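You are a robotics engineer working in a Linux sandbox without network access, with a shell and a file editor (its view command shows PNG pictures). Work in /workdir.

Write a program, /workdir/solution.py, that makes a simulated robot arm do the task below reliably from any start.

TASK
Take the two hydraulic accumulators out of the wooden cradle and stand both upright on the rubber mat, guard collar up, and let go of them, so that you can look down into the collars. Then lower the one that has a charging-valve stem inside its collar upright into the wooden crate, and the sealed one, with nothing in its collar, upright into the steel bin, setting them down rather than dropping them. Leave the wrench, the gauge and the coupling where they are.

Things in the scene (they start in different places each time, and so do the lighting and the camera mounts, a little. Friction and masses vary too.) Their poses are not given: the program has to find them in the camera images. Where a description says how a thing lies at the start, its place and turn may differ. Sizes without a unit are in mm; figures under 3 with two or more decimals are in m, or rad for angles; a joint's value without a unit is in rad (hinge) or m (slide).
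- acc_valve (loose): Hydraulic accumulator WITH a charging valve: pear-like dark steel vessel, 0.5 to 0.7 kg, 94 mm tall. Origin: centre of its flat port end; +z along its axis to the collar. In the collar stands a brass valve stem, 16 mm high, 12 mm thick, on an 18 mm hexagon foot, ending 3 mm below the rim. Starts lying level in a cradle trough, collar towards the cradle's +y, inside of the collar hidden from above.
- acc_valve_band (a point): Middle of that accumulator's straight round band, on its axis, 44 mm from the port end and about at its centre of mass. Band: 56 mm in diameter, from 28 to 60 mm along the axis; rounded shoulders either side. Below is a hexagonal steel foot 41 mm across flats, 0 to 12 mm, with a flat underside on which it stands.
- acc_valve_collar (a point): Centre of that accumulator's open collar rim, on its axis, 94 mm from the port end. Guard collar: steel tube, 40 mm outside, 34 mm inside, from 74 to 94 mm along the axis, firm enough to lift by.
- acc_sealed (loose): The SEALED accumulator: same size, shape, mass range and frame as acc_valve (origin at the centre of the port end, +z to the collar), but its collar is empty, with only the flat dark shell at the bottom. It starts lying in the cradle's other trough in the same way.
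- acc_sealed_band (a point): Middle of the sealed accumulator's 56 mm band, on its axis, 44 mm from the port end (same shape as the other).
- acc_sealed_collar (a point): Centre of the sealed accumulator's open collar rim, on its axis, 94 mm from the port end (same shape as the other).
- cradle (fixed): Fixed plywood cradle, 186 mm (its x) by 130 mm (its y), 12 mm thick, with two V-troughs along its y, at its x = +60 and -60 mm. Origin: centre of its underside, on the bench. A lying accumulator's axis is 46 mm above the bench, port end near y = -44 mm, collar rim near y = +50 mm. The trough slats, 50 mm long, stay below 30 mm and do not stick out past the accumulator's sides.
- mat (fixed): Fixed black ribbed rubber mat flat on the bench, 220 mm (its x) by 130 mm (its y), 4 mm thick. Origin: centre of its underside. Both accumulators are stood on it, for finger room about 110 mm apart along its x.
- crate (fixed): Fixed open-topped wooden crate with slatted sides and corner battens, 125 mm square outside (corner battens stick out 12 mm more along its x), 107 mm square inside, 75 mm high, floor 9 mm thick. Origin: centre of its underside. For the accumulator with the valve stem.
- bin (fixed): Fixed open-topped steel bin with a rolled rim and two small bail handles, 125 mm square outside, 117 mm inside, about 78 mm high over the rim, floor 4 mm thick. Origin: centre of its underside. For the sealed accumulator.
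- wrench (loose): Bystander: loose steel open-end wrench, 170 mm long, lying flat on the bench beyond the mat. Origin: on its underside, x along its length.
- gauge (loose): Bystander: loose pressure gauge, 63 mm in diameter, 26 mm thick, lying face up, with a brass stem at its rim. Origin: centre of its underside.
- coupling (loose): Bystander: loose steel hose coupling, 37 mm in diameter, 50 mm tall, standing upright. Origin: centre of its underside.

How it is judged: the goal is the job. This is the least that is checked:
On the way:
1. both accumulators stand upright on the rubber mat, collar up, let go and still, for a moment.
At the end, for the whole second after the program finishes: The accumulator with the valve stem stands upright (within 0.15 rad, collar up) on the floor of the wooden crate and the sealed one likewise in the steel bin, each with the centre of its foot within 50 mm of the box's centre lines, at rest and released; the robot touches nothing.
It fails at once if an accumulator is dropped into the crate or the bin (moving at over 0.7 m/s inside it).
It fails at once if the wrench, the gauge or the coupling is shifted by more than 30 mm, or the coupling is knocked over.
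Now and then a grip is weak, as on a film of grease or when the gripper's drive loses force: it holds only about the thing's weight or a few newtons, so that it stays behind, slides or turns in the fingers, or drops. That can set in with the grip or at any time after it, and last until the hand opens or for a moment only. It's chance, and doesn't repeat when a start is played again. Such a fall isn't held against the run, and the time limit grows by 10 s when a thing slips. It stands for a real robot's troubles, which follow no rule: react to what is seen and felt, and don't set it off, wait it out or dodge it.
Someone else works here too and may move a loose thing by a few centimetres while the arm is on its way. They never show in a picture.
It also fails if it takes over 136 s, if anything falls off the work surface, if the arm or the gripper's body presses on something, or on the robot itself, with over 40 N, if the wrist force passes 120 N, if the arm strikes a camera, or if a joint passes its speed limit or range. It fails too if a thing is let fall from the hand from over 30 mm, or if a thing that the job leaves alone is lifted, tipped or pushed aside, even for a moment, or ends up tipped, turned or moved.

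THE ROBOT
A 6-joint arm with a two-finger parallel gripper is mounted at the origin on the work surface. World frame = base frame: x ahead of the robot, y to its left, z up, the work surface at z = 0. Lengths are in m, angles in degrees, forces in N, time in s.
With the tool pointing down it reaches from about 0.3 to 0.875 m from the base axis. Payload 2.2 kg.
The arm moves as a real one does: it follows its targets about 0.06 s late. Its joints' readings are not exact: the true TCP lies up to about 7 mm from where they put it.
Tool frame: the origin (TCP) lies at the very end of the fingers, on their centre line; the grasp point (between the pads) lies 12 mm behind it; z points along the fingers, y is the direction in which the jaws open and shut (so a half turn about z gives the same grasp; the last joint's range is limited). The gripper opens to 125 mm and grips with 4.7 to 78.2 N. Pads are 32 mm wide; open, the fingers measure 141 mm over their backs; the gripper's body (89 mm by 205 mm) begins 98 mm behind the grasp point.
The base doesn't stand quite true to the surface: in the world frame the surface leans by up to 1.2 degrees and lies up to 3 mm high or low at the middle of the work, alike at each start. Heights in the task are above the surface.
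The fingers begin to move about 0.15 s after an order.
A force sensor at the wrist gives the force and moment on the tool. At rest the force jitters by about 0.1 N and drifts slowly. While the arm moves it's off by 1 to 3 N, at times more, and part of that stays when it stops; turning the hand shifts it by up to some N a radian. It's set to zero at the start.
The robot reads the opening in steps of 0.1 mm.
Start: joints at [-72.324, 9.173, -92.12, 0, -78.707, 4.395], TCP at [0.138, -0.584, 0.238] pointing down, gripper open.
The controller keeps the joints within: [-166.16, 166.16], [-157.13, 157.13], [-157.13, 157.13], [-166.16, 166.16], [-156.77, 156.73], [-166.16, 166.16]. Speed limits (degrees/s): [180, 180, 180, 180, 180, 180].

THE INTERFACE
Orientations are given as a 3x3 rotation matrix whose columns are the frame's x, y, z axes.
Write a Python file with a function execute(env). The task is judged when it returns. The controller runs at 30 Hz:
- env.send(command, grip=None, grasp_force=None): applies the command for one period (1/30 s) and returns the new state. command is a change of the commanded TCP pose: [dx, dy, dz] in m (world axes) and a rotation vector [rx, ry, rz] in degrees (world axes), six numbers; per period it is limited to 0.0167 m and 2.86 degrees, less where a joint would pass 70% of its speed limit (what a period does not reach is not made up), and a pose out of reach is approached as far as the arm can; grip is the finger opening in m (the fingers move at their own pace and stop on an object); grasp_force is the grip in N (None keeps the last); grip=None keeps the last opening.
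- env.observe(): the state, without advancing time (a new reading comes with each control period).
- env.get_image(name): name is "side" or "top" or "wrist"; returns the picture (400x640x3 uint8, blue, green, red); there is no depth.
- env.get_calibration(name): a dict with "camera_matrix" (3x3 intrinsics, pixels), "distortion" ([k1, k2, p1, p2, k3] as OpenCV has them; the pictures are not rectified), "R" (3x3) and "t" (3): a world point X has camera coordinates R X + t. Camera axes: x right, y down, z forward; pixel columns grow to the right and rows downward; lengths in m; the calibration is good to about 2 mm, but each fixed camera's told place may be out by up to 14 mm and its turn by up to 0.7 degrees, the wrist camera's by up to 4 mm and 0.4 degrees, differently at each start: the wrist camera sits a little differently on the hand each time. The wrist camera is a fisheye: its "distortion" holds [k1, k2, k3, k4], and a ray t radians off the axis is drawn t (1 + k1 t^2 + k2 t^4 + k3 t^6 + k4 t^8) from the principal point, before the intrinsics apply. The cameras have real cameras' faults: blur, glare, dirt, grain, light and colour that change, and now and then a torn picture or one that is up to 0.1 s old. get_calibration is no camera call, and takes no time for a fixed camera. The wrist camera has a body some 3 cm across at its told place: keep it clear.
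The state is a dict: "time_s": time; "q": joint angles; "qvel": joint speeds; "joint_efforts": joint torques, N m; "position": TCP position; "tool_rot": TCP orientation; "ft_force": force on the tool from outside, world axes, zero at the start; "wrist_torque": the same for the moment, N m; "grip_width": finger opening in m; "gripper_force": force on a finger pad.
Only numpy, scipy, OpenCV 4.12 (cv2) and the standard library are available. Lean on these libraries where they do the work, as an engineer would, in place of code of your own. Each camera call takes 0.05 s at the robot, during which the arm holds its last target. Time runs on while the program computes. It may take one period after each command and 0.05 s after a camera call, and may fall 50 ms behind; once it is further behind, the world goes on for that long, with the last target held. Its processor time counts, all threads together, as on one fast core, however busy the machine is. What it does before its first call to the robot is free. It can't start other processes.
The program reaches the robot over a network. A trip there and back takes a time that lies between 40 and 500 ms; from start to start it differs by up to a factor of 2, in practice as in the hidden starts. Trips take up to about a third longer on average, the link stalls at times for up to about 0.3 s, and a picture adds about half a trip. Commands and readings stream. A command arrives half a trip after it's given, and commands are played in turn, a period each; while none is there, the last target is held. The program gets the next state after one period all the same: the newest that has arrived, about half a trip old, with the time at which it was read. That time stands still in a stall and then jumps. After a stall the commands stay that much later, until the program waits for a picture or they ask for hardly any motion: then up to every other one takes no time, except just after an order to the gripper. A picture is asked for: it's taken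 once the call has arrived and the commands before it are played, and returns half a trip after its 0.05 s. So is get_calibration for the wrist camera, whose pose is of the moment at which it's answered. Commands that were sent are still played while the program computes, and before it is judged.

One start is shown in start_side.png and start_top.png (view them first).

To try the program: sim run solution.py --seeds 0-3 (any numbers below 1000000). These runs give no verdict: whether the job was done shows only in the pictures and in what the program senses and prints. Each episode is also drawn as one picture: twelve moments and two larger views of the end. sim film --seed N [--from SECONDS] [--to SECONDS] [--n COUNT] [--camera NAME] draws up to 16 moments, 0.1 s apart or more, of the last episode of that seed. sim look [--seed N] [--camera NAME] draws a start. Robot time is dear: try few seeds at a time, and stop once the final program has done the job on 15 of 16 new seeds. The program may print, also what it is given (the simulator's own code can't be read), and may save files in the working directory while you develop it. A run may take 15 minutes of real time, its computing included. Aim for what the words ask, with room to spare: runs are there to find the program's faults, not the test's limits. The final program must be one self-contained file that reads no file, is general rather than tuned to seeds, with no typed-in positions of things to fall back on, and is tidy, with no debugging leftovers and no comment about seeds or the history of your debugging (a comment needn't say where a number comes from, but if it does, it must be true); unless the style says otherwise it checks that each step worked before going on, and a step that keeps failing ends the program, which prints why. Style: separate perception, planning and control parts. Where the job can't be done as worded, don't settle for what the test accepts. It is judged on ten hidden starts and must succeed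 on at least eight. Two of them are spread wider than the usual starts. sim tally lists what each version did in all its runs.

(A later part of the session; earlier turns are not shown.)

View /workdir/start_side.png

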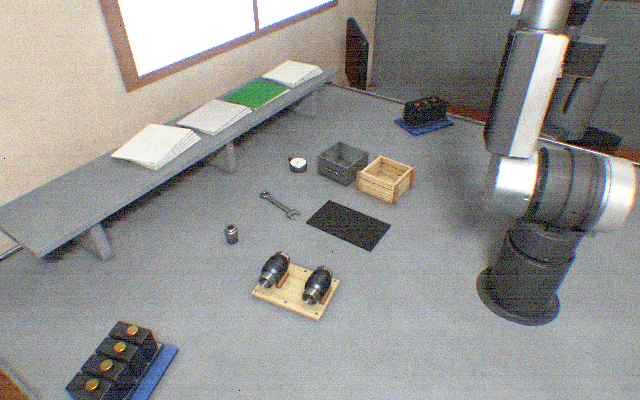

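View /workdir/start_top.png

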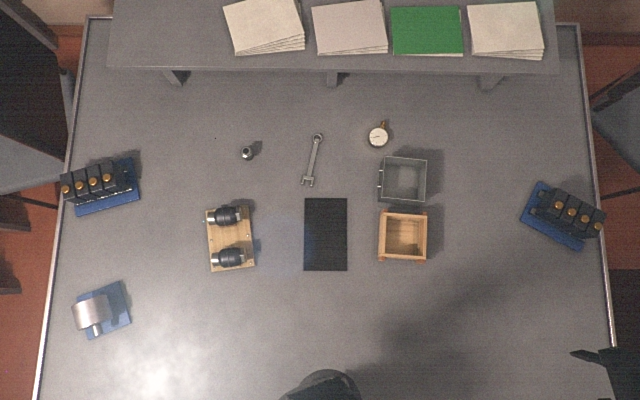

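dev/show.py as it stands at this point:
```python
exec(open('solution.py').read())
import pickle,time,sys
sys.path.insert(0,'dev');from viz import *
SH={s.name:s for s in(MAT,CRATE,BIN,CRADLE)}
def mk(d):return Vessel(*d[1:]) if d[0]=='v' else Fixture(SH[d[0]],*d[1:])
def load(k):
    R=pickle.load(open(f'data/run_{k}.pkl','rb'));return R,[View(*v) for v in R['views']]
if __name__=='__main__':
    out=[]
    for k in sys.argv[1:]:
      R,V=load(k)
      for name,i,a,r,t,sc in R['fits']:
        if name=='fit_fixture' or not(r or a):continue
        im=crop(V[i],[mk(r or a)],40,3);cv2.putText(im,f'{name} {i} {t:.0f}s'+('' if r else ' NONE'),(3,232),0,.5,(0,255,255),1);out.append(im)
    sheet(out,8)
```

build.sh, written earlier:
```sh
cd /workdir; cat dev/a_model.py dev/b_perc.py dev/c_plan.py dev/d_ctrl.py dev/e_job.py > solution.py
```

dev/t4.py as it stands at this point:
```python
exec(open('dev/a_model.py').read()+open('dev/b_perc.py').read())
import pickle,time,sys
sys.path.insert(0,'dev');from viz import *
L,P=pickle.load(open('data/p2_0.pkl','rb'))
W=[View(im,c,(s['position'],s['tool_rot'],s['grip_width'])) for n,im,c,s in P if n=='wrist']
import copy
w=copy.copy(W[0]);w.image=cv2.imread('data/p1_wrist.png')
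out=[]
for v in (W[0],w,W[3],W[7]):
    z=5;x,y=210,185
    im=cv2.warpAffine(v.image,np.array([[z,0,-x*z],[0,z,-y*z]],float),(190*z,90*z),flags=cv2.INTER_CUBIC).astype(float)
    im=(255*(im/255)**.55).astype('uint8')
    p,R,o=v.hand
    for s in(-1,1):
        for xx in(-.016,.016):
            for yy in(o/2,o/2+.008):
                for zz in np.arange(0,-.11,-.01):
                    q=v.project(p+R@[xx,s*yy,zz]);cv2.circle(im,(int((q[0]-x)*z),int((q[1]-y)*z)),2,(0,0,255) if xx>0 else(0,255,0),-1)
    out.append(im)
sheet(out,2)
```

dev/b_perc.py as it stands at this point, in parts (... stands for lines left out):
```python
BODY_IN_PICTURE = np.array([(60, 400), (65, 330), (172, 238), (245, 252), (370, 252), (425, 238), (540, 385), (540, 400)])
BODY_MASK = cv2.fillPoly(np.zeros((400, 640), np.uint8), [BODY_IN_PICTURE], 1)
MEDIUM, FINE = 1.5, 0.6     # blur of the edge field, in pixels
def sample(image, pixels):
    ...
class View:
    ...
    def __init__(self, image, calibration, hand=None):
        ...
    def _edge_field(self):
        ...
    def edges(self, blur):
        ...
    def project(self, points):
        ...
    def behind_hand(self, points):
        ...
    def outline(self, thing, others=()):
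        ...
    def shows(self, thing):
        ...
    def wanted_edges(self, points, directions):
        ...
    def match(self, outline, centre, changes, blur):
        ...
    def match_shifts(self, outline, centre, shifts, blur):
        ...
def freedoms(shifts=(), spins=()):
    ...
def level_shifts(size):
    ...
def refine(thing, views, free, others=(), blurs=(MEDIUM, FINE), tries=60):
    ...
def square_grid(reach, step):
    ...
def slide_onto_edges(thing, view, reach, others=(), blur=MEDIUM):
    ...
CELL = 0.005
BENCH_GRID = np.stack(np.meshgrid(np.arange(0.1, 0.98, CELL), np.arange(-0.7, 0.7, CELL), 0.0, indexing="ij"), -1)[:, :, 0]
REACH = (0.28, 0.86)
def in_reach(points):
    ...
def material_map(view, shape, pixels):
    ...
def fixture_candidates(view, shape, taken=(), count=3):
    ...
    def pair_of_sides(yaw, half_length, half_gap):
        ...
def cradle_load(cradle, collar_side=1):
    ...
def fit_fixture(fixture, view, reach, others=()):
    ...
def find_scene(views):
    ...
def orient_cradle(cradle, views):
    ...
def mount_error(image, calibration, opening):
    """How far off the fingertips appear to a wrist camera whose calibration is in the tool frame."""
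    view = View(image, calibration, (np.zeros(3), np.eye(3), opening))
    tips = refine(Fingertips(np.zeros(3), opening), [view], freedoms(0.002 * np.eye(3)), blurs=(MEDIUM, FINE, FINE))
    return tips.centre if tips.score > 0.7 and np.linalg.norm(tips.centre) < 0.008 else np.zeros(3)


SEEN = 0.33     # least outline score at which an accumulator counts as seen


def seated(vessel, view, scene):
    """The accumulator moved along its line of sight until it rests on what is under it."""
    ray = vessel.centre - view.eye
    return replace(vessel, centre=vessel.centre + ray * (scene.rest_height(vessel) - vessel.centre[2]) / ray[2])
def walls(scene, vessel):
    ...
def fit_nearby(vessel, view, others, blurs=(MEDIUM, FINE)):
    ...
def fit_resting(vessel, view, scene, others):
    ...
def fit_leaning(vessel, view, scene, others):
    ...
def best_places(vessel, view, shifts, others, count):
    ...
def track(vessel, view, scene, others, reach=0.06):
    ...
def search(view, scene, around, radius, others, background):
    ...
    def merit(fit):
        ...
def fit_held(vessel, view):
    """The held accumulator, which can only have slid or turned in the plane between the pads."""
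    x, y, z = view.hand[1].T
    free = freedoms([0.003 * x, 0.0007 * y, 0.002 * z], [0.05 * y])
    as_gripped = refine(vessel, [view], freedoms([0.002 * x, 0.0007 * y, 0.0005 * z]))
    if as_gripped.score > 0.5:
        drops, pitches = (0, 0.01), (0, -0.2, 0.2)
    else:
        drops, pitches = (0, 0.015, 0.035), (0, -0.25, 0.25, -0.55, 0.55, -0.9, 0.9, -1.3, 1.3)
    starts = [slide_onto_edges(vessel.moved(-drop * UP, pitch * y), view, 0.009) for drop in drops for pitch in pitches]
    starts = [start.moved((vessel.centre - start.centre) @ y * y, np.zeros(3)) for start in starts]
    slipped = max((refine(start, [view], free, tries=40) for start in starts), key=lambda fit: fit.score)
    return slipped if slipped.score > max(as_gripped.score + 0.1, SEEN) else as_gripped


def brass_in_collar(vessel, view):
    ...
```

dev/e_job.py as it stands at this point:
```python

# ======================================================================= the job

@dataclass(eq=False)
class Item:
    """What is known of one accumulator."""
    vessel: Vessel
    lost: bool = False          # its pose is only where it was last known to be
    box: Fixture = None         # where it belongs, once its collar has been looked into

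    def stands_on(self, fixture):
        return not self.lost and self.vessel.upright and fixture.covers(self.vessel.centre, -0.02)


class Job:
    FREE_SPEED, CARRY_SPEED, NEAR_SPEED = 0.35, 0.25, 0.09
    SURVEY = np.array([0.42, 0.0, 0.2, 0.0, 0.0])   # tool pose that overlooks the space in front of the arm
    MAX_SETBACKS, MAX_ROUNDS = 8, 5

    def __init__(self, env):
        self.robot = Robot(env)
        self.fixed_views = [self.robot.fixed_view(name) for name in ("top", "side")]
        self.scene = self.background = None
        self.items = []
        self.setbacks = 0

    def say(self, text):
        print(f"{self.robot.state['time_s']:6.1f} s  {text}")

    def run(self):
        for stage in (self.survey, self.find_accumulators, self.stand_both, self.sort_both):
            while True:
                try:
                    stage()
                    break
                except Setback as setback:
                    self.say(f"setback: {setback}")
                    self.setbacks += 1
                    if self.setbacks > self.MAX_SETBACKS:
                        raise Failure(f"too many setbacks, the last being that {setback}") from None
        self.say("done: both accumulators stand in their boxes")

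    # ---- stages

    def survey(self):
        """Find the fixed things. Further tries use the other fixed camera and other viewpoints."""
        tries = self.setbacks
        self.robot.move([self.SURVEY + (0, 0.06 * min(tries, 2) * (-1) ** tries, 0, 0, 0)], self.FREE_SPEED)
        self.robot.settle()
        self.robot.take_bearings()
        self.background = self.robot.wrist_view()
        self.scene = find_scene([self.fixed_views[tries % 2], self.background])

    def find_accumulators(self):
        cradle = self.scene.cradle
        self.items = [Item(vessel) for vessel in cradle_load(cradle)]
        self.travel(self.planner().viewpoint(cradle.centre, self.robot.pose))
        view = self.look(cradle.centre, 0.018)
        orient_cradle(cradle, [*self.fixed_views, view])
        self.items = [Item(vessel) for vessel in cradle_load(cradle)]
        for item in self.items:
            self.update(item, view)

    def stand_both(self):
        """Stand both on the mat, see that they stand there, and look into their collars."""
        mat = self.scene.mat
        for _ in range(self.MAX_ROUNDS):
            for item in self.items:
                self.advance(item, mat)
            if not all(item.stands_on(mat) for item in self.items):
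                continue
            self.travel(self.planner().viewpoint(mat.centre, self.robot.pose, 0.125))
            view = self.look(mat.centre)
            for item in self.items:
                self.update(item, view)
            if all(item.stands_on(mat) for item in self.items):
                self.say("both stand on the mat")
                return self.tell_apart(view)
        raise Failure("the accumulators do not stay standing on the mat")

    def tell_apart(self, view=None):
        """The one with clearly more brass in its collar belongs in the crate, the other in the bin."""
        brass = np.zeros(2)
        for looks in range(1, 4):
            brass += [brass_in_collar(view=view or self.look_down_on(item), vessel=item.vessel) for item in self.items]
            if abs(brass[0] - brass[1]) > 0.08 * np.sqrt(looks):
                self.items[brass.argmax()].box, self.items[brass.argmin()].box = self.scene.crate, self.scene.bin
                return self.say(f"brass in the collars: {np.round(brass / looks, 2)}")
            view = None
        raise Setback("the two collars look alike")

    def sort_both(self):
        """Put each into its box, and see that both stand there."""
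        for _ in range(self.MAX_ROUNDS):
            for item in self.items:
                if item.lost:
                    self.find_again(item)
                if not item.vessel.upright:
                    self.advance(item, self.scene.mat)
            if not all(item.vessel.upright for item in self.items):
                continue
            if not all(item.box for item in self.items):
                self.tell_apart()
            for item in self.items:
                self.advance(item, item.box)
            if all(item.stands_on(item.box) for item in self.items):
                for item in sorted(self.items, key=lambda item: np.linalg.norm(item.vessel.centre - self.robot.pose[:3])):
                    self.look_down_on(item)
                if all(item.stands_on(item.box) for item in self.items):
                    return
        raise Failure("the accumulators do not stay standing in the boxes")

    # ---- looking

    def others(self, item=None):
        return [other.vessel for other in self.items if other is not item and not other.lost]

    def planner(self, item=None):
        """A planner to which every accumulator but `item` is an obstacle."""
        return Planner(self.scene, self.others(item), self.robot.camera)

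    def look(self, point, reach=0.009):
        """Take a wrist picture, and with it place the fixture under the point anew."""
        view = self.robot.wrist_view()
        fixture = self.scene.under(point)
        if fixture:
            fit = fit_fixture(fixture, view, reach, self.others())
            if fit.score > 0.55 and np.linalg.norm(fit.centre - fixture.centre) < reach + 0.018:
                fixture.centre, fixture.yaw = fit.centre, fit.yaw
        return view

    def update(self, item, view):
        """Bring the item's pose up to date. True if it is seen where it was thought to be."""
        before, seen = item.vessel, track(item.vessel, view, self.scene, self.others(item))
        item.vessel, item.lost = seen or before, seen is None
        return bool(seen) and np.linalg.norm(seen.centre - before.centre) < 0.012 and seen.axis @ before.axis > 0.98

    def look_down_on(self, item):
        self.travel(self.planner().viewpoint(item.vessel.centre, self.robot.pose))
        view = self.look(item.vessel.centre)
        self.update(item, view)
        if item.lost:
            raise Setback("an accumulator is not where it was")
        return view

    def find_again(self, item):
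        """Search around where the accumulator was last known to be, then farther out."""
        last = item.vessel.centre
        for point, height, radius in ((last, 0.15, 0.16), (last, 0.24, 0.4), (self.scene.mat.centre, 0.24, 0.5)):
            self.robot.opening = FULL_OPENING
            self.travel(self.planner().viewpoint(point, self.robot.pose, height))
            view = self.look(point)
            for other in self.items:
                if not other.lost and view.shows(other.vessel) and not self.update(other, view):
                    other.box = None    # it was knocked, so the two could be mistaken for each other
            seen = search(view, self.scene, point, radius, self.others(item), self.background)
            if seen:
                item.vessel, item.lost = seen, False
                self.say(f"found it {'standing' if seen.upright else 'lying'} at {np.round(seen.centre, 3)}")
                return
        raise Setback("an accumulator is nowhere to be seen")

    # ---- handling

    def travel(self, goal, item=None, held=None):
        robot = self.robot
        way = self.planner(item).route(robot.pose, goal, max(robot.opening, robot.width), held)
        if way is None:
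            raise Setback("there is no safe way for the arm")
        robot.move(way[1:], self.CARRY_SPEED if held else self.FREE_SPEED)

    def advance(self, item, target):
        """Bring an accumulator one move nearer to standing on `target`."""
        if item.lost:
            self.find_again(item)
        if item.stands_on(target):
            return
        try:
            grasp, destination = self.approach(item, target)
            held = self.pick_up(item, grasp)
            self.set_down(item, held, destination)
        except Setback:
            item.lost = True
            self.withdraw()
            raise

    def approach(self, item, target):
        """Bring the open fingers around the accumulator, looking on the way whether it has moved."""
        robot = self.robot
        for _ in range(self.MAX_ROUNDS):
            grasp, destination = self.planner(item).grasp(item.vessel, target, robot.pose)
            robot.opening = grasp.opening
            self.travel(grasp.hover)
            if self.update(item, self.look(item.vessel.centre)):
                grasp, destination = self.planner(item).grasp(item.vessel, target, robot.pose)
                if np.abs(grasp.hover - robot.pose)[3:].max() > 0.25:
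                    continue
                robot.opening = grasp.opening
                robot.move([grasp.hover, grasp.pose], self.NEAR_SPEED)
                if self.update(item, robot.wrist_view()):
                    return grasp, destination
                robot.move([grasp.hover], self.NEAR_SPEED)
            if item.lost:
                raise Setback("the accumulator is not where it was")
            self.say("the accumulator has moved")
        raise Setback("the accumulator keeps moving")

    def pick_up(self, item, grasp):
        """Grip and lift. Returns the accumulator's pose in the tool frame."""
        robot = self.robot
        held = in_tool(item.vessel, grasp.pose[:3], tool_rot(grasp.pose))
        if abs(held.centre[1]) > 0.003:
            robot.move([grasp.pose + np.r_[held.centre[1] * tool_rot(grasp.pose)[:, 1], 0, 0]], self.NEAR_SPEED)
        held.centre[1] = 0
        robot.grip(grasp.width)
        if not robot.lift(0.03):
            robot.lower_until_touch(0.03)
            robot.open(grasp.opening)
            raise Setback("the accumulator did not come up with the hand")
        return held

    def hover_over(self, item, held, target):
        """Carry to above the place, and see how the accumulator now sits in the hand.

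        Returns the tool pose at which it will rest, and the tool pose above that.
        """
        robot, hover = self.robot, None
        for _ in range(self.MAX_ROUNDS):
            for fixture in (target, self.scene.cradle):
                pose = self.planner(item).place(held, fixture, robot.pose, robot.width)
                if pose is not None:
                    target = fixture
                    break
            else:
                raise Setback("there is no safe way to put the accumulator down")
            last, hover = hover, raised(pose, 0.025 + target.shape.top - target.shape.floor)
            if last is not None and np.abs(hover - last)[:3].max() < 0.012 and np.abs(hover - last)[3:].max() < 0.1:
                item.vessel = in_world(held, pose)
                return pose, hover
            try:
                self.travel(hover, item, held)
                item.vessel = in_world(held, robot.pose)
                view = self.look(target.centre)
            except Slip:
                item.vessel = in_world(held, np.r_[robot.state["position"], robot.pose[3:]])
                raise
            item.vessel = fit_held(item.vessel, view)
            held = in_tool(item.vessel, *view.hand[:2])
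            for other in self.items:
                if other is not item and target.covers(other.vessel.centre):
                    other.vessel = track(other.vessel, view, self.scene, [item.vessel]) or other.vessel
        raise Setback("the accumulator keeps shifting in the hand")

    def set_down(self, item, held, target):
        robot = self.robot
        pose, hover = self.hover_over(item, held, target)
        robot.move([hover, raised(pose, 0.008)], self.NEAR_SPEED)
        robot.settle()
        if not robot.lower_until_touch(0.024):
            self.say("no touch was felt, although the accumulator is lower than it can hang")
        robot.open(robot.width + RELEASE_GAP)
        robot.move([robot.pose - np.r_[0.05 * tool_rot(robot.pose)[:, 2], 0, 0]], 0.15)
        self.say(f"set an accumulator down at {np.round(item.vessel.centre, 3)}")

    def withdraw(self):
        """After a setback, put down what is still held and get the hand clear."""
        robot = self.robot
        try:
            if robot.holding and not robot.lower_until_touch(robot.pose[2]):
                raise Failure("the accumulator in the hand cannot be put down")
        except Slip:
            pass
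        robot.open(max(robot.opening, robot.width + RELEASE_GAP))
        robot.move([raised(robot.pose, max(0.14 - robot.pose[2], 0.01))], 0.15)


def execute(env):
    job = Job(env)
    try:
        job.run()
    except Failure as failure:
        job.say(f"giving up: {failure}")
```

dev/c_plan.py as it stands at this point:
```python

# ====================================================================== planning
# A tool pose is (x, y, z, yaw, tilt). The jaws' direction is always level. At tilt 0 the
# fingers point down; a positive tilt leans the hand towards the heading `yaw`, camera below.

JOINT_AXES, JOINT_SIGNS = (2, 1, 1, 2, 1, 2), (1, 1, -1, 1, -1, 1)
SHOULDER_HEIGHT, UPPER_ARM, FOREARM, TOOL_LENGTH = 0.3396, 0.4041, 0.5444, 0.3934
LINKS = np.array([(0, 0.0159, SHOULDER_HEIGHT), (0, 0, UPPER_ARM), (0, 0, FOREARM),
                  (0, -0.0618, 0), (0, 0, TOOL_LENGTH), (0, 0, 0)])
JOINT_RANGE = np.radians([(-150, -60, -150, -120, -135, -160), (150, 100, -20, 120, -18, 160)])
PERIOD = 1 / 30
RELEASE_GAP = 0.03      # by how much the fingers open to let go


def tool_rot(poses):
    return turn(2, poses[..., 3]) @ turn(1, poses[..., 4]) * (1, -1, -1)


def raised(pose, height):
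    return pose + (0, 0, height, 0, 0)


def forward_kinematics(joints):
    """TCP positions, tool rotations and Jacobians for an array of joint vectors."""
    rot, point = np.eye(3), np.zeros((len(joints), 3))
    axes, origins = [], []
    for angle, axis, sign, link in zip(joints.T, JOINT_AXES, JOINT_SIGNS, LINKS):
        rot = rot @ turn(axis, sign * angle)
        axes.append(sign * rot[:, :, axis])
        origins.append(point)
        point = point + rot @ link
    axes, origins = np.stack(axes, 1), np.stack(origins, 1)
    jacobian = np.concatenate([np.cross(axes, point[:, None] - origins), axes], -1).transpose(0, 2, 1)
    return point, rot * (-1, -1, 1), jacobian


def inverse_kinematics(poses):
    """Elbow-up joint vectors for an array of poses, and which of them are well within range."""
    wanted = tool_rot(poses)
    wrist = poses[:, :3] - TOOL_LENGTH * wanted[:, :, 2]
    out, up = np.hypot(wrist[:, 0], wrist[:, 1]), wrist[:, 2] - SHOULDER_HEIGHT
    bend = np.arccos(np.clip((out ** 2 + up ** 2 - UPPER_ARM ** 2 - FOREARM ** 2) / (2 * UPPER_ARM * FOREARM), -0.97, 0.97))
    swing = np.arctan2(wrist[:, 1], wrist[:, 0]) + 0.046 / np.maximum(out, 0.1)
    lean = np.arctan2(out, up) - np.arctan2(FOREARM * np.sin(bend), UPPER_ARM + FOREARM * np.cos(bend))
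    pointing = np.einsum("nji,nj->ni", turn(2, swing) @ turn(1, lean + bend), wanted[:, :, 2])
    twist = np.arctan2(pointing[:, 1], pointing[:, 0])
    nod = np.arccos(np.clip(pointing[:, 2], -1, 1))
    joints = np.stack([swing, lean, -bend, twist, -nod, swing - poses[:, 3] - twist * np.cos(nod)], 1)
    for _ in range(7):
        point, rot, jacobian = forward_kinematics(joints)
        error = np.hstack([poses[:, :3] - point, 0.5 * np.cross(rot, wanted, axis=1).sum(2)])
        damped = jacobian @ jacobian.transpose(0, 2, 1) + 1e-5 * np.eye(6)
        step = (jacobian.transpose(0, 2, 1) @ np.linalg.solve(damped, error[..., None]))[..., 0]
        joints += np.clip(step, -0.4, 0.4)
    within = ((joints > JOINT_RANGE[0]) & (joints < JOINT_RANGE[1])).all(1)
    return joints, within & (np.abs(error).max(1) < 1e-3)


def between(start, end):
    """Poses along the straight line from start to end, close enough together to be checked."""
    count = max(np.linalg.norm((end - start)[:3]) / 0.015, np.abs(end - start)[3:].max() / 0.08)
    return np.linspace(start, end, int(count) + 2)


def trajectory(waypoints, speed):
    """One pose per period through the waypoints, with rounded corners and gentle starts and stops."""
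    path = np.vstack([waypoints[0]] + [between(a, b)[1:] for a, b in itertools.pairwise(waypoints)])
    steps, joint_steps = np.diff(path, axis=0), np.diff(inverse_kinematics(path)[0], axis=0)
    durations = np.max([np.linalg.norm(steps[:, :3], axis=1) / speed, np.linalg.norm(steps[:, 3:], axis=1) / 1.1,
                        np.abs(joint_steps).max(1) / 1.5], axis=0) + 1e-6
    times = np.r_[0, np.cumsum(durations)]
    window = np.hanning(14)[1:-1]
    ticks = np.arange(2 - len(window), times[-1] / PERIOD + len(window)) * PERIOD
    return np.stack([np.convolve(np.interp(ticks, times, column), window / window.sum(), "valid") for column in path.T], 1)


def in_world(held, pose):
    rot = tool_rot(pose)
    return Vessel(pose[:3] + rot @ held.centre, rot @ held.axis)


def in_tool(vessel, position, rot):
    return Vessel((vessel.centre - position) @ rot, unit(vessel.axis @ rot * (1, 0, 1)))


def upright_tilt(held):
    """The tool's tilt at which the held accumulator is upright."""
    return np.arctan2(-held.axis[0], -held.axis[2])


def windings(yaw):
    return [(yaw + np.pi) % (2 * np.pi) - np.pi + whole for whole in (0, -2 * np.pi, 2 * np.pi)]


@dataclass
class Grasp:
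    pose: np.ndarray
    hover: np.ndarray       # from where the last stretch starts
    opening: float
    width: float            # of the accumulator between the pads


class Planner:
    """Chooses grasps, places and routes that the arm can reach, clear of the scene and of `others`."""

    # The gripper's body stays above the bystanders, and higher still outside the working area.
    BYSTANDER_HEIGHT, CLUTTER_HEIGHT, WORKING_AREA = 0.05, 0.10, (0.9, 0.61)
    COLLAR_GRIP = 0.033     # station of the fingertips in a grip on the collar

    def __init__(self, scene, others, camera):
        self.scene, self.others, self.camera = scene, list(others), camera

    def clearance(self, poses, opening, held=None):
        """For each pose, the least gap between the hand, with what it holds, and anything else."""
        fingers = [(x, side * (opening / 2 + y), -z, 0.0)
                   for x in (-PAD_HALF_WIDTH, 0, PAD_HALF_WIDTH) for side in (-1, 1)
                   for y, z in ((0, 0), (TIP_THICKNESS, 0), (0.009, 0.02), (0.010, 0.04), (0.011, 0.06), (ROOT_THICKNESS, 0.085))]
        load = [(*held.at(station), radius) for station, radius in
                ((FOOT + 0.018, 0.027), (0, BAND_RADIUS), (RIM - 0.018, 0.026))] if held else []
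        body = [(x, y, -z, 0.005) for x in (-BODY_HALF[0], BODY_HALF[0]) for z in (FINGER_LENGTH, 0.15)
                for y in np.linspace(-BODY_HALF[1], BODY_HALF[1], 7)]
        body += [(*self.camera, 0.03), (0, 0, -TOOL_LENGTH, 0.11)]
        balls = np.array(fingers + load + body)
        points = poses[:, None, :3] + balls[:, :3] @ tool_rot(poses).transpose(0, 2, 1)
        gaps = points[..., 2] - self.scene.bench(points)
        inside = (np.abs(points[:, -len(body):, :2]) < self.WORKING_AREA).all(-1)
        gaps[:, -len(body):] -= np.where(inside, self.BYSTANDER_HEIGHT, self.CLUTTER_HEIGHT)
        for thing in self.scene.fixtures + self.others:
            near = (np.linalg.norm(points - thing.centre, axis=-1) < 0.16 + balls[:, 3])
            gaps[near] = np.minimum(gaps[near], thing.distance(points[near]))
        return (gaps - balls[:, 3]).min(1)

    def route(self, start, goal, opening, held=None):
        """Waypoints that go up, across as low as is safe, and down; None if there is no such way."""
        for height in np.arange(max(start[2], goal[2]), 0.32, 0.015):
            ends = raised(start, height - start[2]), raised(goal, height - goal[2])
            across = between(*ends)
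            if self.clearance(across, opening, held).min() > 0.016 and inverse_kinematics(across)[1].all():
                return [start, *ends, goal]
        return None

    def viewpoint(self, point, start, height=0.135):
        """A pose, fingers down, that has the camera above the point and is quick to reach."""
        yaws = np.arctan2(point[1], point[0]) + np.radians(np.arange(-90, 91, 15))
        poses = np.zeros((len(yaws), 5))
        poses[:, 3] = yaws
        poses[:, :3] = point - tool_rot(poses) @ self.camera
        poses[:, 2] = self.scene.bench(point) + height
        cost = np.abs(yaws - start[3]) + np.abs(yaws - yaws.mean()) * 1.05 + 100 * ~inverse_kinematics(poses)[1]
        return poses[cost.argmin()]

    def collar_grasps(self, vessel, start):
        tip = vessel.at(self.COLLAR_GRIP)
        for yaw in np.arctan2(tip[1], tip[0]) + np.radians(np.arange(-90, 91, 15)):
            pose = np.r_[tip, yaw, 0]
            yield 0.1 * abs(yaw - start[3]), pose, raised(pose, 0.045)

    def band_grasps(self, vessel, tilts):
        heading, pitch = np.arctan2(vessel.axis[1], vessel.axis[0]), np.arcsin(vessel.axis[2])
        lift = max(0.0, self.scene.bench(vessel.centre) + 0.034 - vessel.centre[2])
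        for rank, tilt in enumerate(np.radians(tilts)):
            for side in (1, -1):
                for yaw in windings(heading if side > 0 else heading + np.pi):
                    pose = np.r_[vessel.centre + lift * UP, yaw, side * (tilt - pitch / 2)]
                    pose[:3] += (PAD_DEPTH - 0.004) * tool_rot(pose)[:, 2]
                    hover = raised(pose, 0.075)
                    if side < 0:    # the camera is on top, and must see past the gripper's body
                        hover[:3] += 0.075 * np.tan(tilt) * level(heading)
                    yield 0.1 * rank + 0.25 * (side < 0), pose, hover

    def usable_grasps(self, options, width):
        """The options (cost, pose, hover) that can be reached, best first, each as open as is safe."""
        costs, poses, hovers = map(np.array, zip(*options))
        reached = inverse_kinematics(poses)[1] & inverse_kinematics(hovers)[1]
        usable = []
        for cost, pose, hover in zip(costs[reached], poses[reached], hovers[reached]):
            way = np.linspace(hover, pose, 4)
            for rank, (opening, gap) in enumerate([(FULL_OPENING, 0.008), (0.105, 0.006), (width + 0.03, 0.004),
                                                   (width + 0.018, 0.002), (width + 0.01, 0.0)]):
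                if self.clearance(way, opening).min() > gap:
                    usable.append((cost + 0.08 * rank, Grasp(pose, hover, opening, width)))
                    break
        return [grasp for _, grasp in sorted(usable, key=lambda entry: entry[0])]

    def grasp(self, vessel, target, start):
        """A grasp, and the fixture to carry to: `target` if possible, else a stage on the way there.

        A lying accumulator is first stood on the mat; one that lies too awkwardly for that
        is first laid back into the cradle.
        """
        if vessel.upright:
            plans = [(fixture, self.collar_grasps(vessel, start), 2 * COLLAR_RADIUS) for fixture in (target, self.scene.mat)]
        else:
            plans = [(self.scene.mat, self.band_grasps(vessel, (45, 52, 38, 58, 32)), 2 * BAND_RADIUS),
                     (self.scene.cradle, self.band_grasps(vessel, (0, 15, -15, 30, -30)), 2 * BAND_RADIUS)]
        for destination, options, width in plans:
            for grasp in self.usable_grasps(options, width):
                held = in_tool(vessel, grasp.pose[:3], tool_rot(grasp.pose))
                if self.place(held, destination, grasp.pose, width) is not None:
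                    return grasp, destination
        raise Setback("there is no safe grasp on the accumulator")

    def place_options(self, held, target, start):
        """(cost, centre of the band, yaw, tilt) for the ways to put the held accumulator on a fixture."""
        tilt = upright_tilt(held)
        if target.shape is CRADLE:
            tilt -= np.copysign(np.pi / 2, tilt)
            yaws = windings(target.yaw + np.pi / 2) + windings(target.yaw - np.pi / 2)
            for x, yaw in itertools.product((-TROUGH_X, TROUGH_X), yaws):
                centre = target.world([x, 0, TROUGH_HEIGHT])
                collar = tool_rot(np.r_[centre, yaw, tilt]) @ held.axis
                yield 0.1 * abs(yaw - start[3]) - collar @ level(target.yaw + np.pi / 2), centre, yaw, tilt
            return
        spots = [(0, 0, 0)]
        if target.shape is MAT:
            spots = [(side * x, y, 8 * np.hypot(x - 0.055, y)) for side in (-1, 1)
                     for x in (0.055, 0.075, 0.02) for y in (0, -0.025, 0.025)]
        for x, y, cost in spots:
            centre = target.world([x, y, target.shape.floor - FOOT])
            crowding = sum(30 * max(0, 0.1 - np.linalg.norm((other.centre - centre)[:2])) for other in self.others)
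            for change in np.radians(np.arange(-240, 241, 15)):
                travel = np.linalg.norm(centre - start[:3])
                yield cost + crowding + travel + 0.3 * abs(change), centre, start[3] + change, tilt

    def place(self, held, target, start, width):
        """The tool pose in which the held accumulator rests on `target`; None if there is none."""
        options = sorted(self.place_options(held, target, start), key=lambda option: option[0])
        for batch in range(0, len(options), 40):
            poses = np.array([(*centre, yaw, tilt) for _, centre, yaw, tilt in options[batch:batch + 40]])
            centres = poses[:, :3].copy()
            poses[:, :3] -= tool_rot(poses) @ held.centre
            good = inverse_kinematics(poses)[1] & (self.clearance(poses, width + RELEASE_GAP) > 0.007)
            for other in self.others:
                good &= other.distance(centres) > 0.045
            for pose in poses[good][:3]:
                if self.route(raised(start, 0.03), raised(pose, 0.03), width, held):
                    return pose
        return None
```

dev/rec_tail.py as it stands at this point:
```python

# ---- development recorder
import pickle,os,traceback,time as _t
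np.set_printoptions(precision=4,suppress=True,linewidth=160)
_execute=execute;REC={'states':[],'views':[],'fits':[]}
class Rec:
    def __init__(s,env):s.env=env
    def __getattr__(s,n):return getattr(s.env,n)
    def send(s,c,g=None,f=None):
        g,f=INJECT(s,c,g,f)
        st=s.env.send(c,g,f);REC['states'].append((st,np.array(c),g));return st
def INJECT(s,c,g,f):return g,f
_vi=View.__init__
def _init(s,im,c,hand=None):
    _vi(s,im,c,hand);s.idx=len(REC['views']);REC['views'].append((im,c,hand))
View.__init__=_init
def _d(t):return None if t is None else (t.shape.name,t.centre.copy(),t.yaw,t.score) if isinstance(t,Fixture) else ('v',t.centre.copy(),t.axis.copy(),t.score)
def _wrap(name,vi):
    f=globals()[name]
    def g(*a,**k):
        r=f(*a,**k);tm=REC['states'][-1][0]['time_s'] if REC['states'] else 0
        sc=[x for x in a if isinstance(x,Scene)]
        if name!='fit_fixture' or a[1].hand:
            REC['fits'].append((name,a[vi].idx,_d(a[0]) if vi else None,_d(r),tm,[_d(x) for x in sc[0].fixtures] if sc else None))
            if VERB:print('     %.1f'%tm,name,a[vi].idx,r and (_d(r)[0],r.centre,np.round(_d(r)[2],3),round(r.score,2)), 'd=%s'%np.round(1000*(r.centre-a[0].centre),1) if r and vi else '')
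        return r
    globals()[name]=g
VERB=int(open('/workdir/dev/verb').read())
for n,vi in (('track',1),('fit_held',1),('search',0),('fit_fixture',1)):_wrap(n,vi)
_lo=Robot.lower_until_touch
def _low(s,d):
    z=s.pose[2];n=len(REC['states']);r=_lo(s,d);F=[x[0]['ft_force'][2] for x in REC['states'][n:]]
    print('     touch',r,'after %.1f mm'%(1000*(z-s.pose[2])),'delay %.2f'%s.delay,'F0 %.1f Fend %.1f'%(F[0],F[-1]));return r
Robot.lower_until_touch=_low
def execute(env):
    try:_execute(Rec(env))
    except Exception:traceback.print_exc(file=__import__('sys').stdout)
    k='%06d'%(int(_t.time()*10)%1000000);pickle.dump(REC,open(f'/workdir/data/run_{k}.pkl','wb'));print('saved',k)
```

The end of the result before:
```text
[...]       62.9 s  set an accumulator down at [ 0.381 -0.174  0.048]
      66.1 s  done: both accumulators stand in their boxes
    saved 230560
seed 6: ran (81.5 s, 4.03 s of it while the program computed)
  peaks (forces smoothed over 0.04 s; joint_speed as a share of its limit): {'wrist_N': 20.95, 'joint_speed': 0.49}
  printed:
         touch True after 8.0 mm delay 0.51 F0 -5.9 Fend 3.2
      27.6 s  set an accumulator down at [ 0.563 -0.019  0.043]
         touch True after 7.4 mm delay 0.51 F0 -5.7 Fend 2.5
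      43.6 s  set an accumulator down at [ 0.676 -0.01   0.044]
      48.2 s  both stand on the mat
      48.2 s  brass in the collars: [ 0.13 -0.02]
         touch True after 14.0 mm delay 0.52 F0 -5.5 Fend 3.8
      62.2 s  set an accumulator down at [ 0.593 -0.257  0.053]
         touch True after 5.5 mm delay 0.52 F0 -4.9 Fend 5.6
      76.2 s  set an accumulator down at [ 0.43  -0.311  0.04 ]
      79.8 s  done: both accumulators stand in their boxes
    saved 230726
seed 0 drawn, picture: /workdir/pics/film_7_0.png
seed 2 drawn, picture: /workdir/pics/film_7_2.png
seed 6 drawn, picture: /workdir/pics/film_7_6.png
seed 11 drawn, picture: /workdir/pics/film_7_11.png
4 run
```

```bash
cd /workdir; python3 dev/show.py 230661 230767 230560 230726
```

View /workdir/m.png

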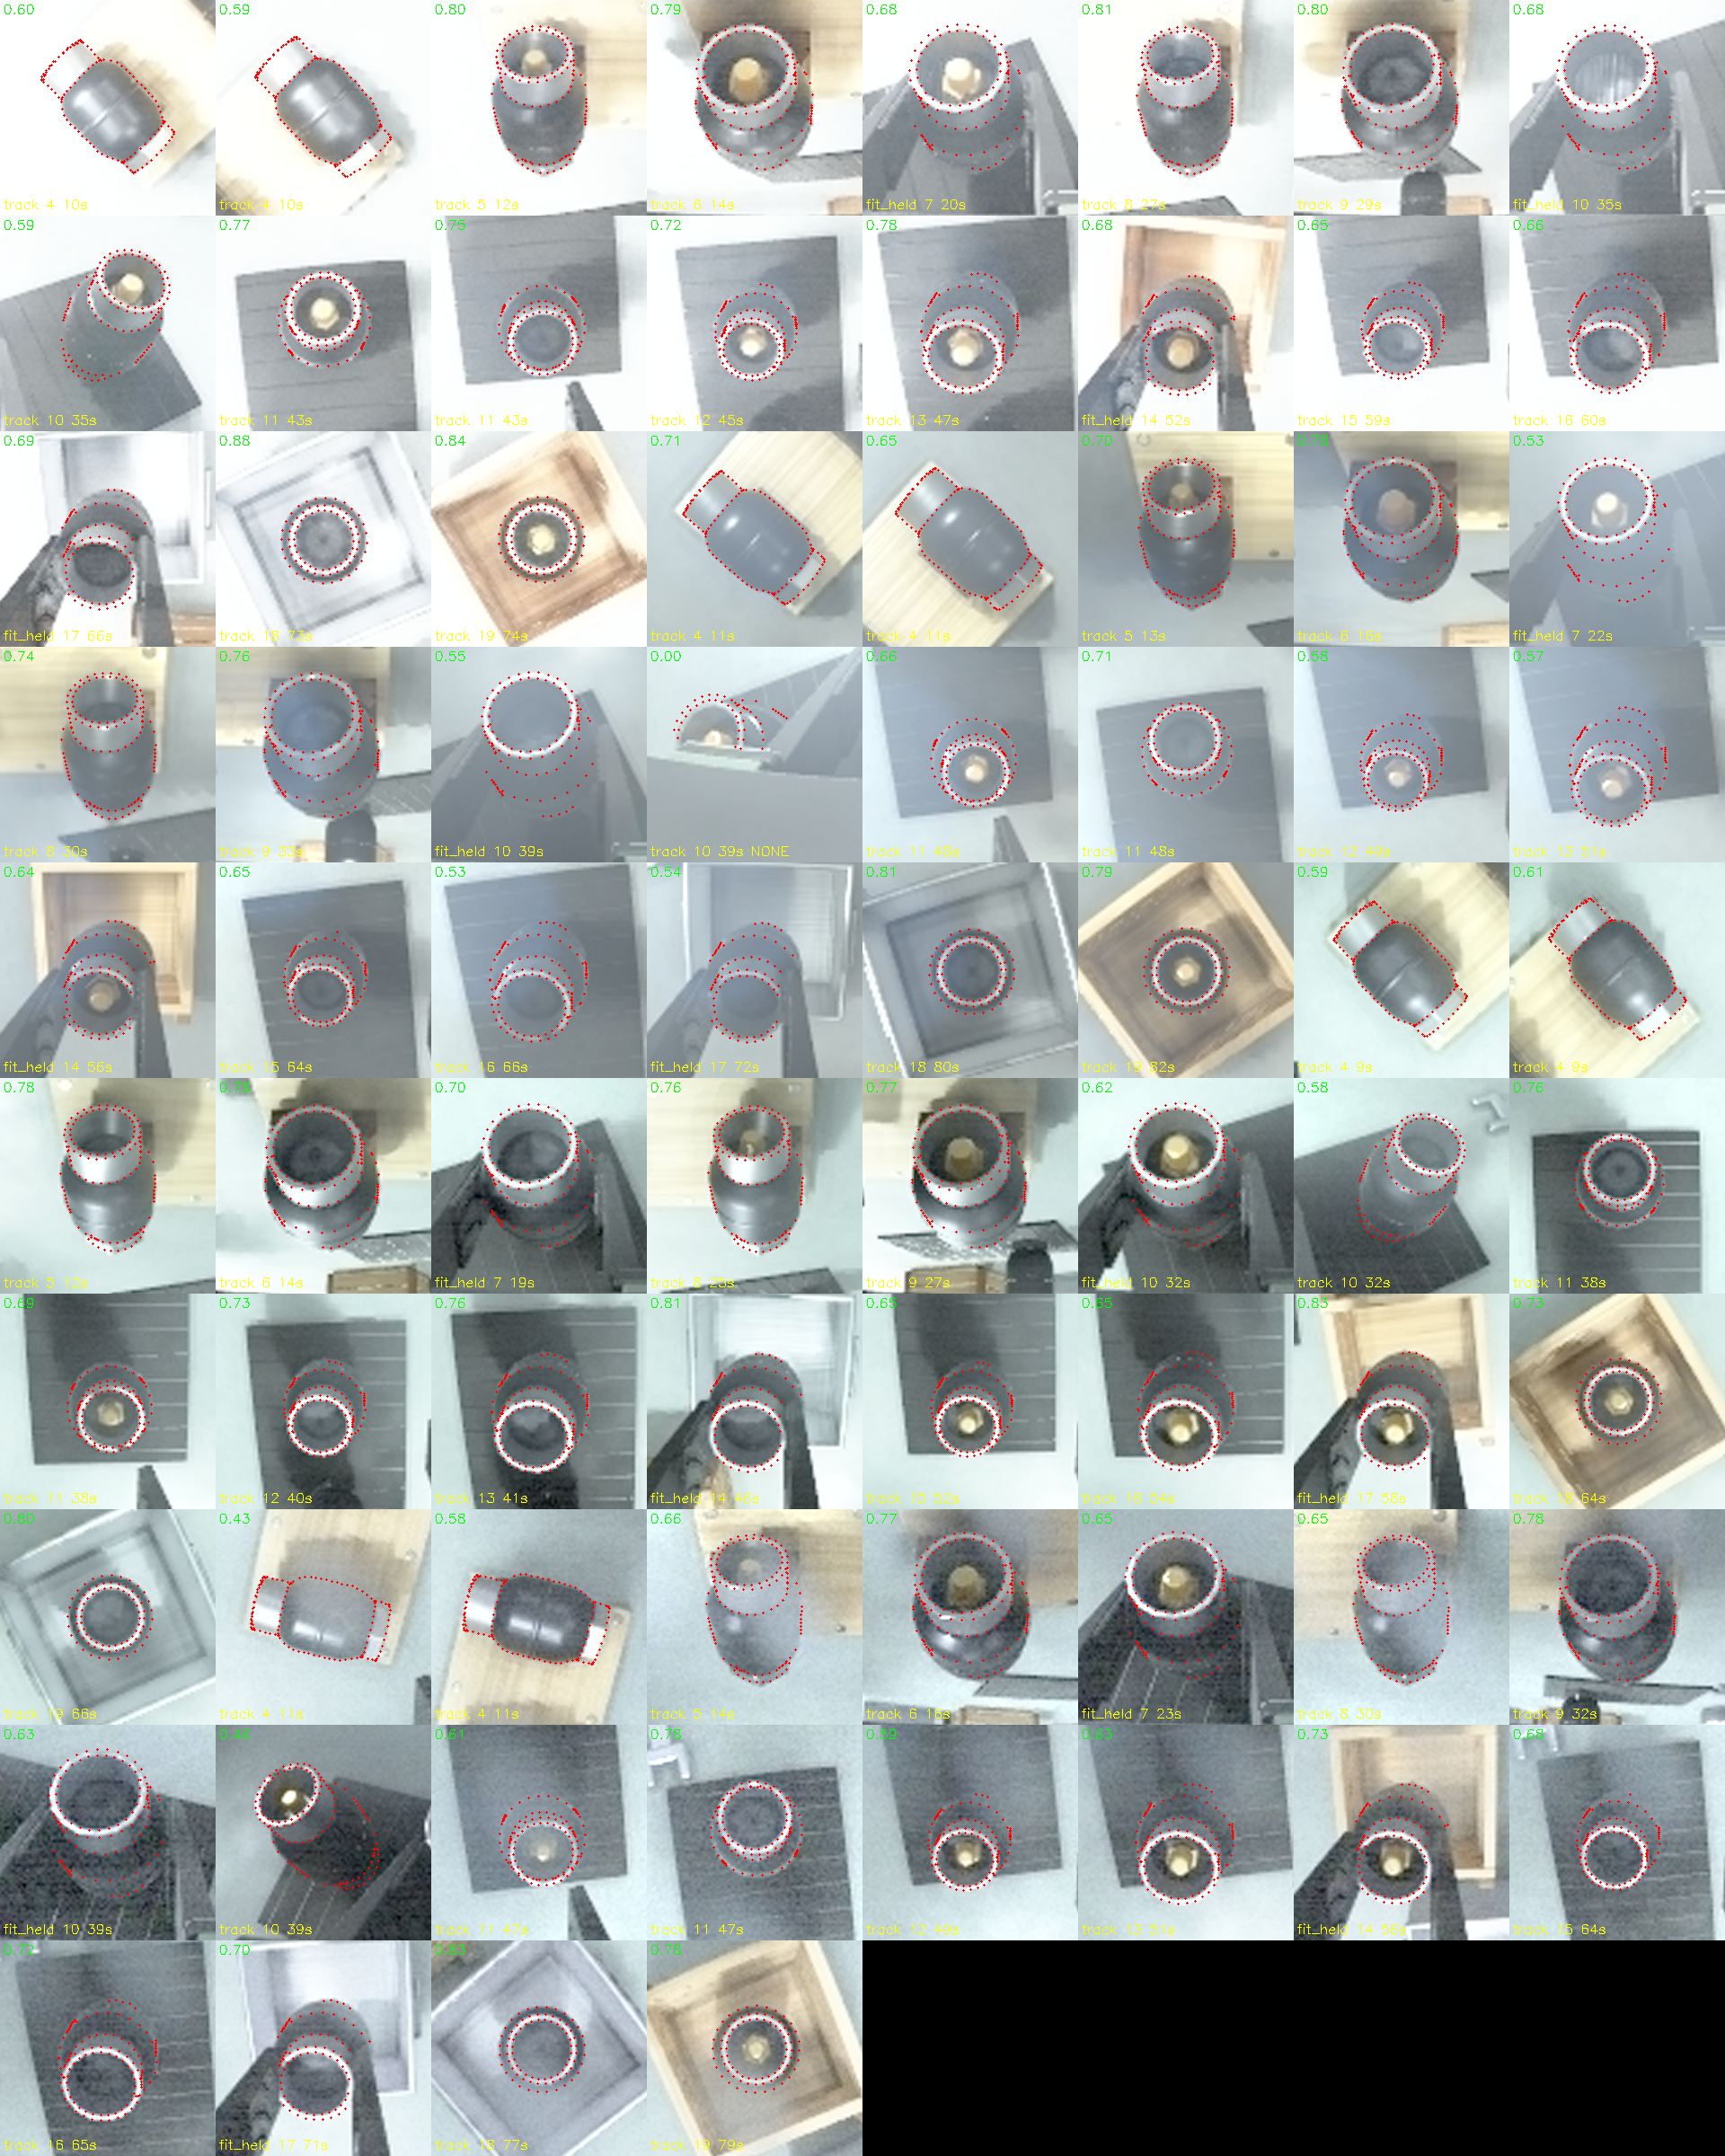

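```bash
cd /workdir; python3 - <<'E'
def sub(s,a,b):
    assert s.count(a)==1,(a,s.count(a));return s.replace(a,b)
s=open('dev/b_perc.py').read()
s=sub(s,"SEEN = 0.33     # least outline score at which an accumulator counts as seen","SEEN, CERTAIN = 0.35, 0.52      # outline scores from which an accumulator counts as seen, and as surely so")
s=sub(s,"if as_gripped.score > 0.5:","if as_gripped.score > CERTAIN:")
open('dev/b_perc.py','w').write(s)
s=open('dev/e_job.py').read()
s=sub(s,'''        item.vessel, item.lost = seen or before, seen is None
''','''        if seen and seen.score < CERTAIN:
            rival = search(view, self.scene, before.centre, 0.08, self.others(item), self.background)
            seen = rival if rival and rival.score > seen.score + 0.05 else seen
        item.vessel, item.lost = seen or before, seen is None
''')
s=sub(s,"if other is not item and target.covers(other.vessel.centre):","if other is not item and target.covers(other.vessel.centre) and view.shows(other.vessel):")
open('dev/e_job.py','w').write(s)
s=open('dev/c_plan.py').read()
s=s.replace("x - 0.055","x - 0.058").replace("(0.055, 0.075, 0.02)","(0.058, 0.078, 0.02)")
open('dev/c_plan.py','w').write(s)
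s=open('dev/rec_tail.py').read()
s=sub(s,"def INJECT(s,c,g,f):return g,f\n",'''CASE=None
for fn in sorted(os.listdir('/workdir/dev/q')):
    try:os.rename('/workdir/dev/q/'+fn,'/workdir/dev/used');CASE=[float(x) for x in fn.split('_')[1:]];print('CASE',fn);break
    except OSError:pass
J={'n':0,'dist':0,'left':None,'was':False}
def INJECT(s,c,g,f):
    # case: grip number, commanded travel (m) after the grip, periods of opening
    if not CASE:return g,f
    if g==0 and not J['was']:J['n']+=1;J['dist']=0
    J['was']=g==0
    if g==0 and J['n']==CASE[0]:
        J['dist']+=np.linalg.norm(c[:3])
        if J['left'] is None and J['dist']>CASE[1]:J['left']=CASE[2];J['w']=REC['states'][-1][0]['grip_width'];print('     inject at',REC['states'][-1][0]['time_s'])
        if J['left']:J['left']-=1;return J['w']+(0.004 if CASE[2]>4 else 0.001),f
    return g,f
''')
open('dev/rec_tail.py','w').write(s)
E
mkdir -p dev/q; touch dev/q/a_1_0.15_9 dev/q/b_3_0.22_9 dev/q/c_2_0.0005_15 dev/q/d_2_0.12_2; sh dev/build.sh; sim run dev/rec.py --seeds 3,4,5,7
```

```text
seed 3: ran (82.09 s, 5.1 s of it while the program computed)
  peaks (forces smoothed over 0.04 s; joint_speed as a share of its limit): {'wrist_N': 18.47, 'joint_speed': 0.49}
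  printed:
    CASE c_2_0.0005_15
         touch True after 9.3 mm delay 0.32 F0 -6.0 Fend 6.8
      23.7 s  set an accumulator down at [0.512 0.004 0.043]
         inject at 29.3083
         touch True after 1.2 mm delay 0.33 F0 -0.1 Fend 9.3
      32.3 s  setback: the accumulator did not come up with the hand
      34.6 s  found it lying at [0.589 0.257 0.035]
         touch True after 9.2 mm delay 0.33 F0 -6.0 Fend 6.7
      48.7 s  set an accumulator down at [ 0.628 -0.     0.043]
      52.5 s  both stand on the mat
      52.5 s  brass in the collars: [ 0.3  -0.02]
         touch True after 10.7 mm delay 0.33 F0 -5.5 Fend 5.2
      65.4 s  set an accumulator down at [ 0.629 -0.266  0.053]
         touch True after 8.3 mm delay 0.33 F0 -6.0 Fend 7.5
      77.5 s  set an accumulator down at [ 0.416 -0.218  0.043]
      80.5 s  done: both accumulators stand in their boxes
    saved 231969
seed 4: ran (111.77 s, 17.12 s of it while the program computed)
  peaks (forces smoothed over 0.04 s; joint_speed as a share of its limit): {'wrist_N': 21.82, 'joint_speed': 0.49}
  printed:
    CASE b_3_0.22_9
         touch True after 12.2 mm delay 0.34 F0 -5.5 Fend 9.1
      23.1 s  set an accumulator down at [ 0.533 -0.019  0.044]
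         touch True after 11.1 mm delay 0.34 F0 -6.2 Fend 7.4
      36.6 s  set an accumulator down at [ 0.648 -0.004  0.044]
      39.4 s  both stand on the mat
      39.4 s  brass in the collars: [ 0.32 -0.02]
         inject at 45.15
      47.6 s  setback: the accumulator slipped out of the fingers
      49.1 s  found it lying at [ 0.486 -0.239  0.006]
      55.0 s  setback: the accumulator is not where it was
      58.5 s  found it lying at [ 0.48  -0.236  0.031]
      63.4 s  setback: the accumulator is not where it was
      65.6 s  found it lying at [ 0.484 -0.241  0.058]
      69.3 s  the accumulator has moved
      71.0 s  the accumulator has moved
      72.8 s  setback: there is no safe grasp on the accumulator
      74.9 s  found it lying at [ 0.48  -0.235  0.031]
      79.5 s  setback: the accumulator is not where it was
      81.8 s  found it lying at [ 0.48  -0.236  0.03 ]
      86.8 s  setback: the accumulator is not where it was
      89.0 s  found it lying at [ 0.48  -0.236  0.03 ]
      94.1 s  setback: the accumulator is not where it was
      96.3 s  found it lying at [ 0.48  -0.236  0.03 ]
     101.4 s  setback: the accumulator is not where it was
     103.6 s  found it lying at [ 0.483 -0.241  0.057]
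     107.2 s  the accumulator has moved
     110.2 s  setback: the accumulator is not where it was
     110.2 s  giving up: too many setbacks, the last being that the accumulator is not where it was
    saved 232161
seed 5: ran (81.6 s, 5.11 s of it while the program computed)
  peaks (forces smoothed over 0.04 s; joint_speed as a share of its limit): {'wrist_N': 19.24, 'joint_speed': 0.49}
  printed:
    CASE a_1_0.15_9
         inject at 17.025
      19.3 s  setback: the accumulator slipped out of the fingers
      21.7 s  found it lying at [0.64  0.192 0.02 ]
         touch True after 10.4 mm delay 0.34 F0 -5.9 Fend 4.5
      35.9 s  set an accumulator down at [ 0.687 -0.012  0.043]
         touch True after 10.6 mm delay 0.34 F0 -6.6 Fend 8.1
      49.9 s  set an accumulator down at [ 0.571 -0.011  0.043]
      52.8 s  both stand on the mat
      52.8 s  brass in the collars: [-0.02  0.31]
         touch True after 12.7 mm delay 0.34 F0 -4.8 Fend 8.1
      64.8 s  set an accumulator down at [ 0.419 -0.172  0.042]
         touch True after 15.1 mm delay 0.34 F0 -5.8 Fend 9.7
      77.0 s  set an accumulator down at [ 0.621 -0.238  0.052]
      80.0 s  done: both accumulators stand in their boxes
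    saved 232004
seed 7: ran (80.24 s, 5.35 s of it while the program computed)
  peaks (forces smoothed over 0.04 s; joint_speed as a share of its limit): {'wrist_N': 29.21, 'joint_speed': 0.49}
  printed:
    CASE d_2_0.12_2
      18.2 s  setback: the accumulator slipped out of the fingers
      20.4 s  found it lying at [0.479 0.315 0.033]
         inject at 28.2333
         touch True after 4.4 mm delay 0.35 F0 -5.2 Fend 8.1
      34.1 s  set an accumulator down at [0.575 0.03  0.041]
         touch True after 8.6 mm delay 0.35 F0 -7.0 Fend 6.6
      47.6 s  set an accumulator down at [0.46  0.014 0.041]
      50.5 s  both stand on the mat
      50.5 s  brass in the collars: [ 0.26 -0.03]
         touch True after 10.8 mm delay 0.35 F0 -4.6 Fend 9.8
      62.6 s  set an accumulator down at [ 0.433 -0.253  0.049]
         touch True after 15.9 mm delay 0.35 F0 -7.2 Fend 6.0
      75.6 s  set an accumulator down at [ 0.656 -0.247  0.05 ]
      78.7 s  done: both accumulators stand in their boxes
    saved 232113
seed 3 drawn, picture: /workdir/pics/film_11_3.png
seed 4 drawn, picture: /workdir/pics/film_11_4.png
seed 5 drawn, picture: /workdir/pics/film_11_5.png
seed 7 drawn, picture: /workdir/pics/film_11_7.png
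4 run
```

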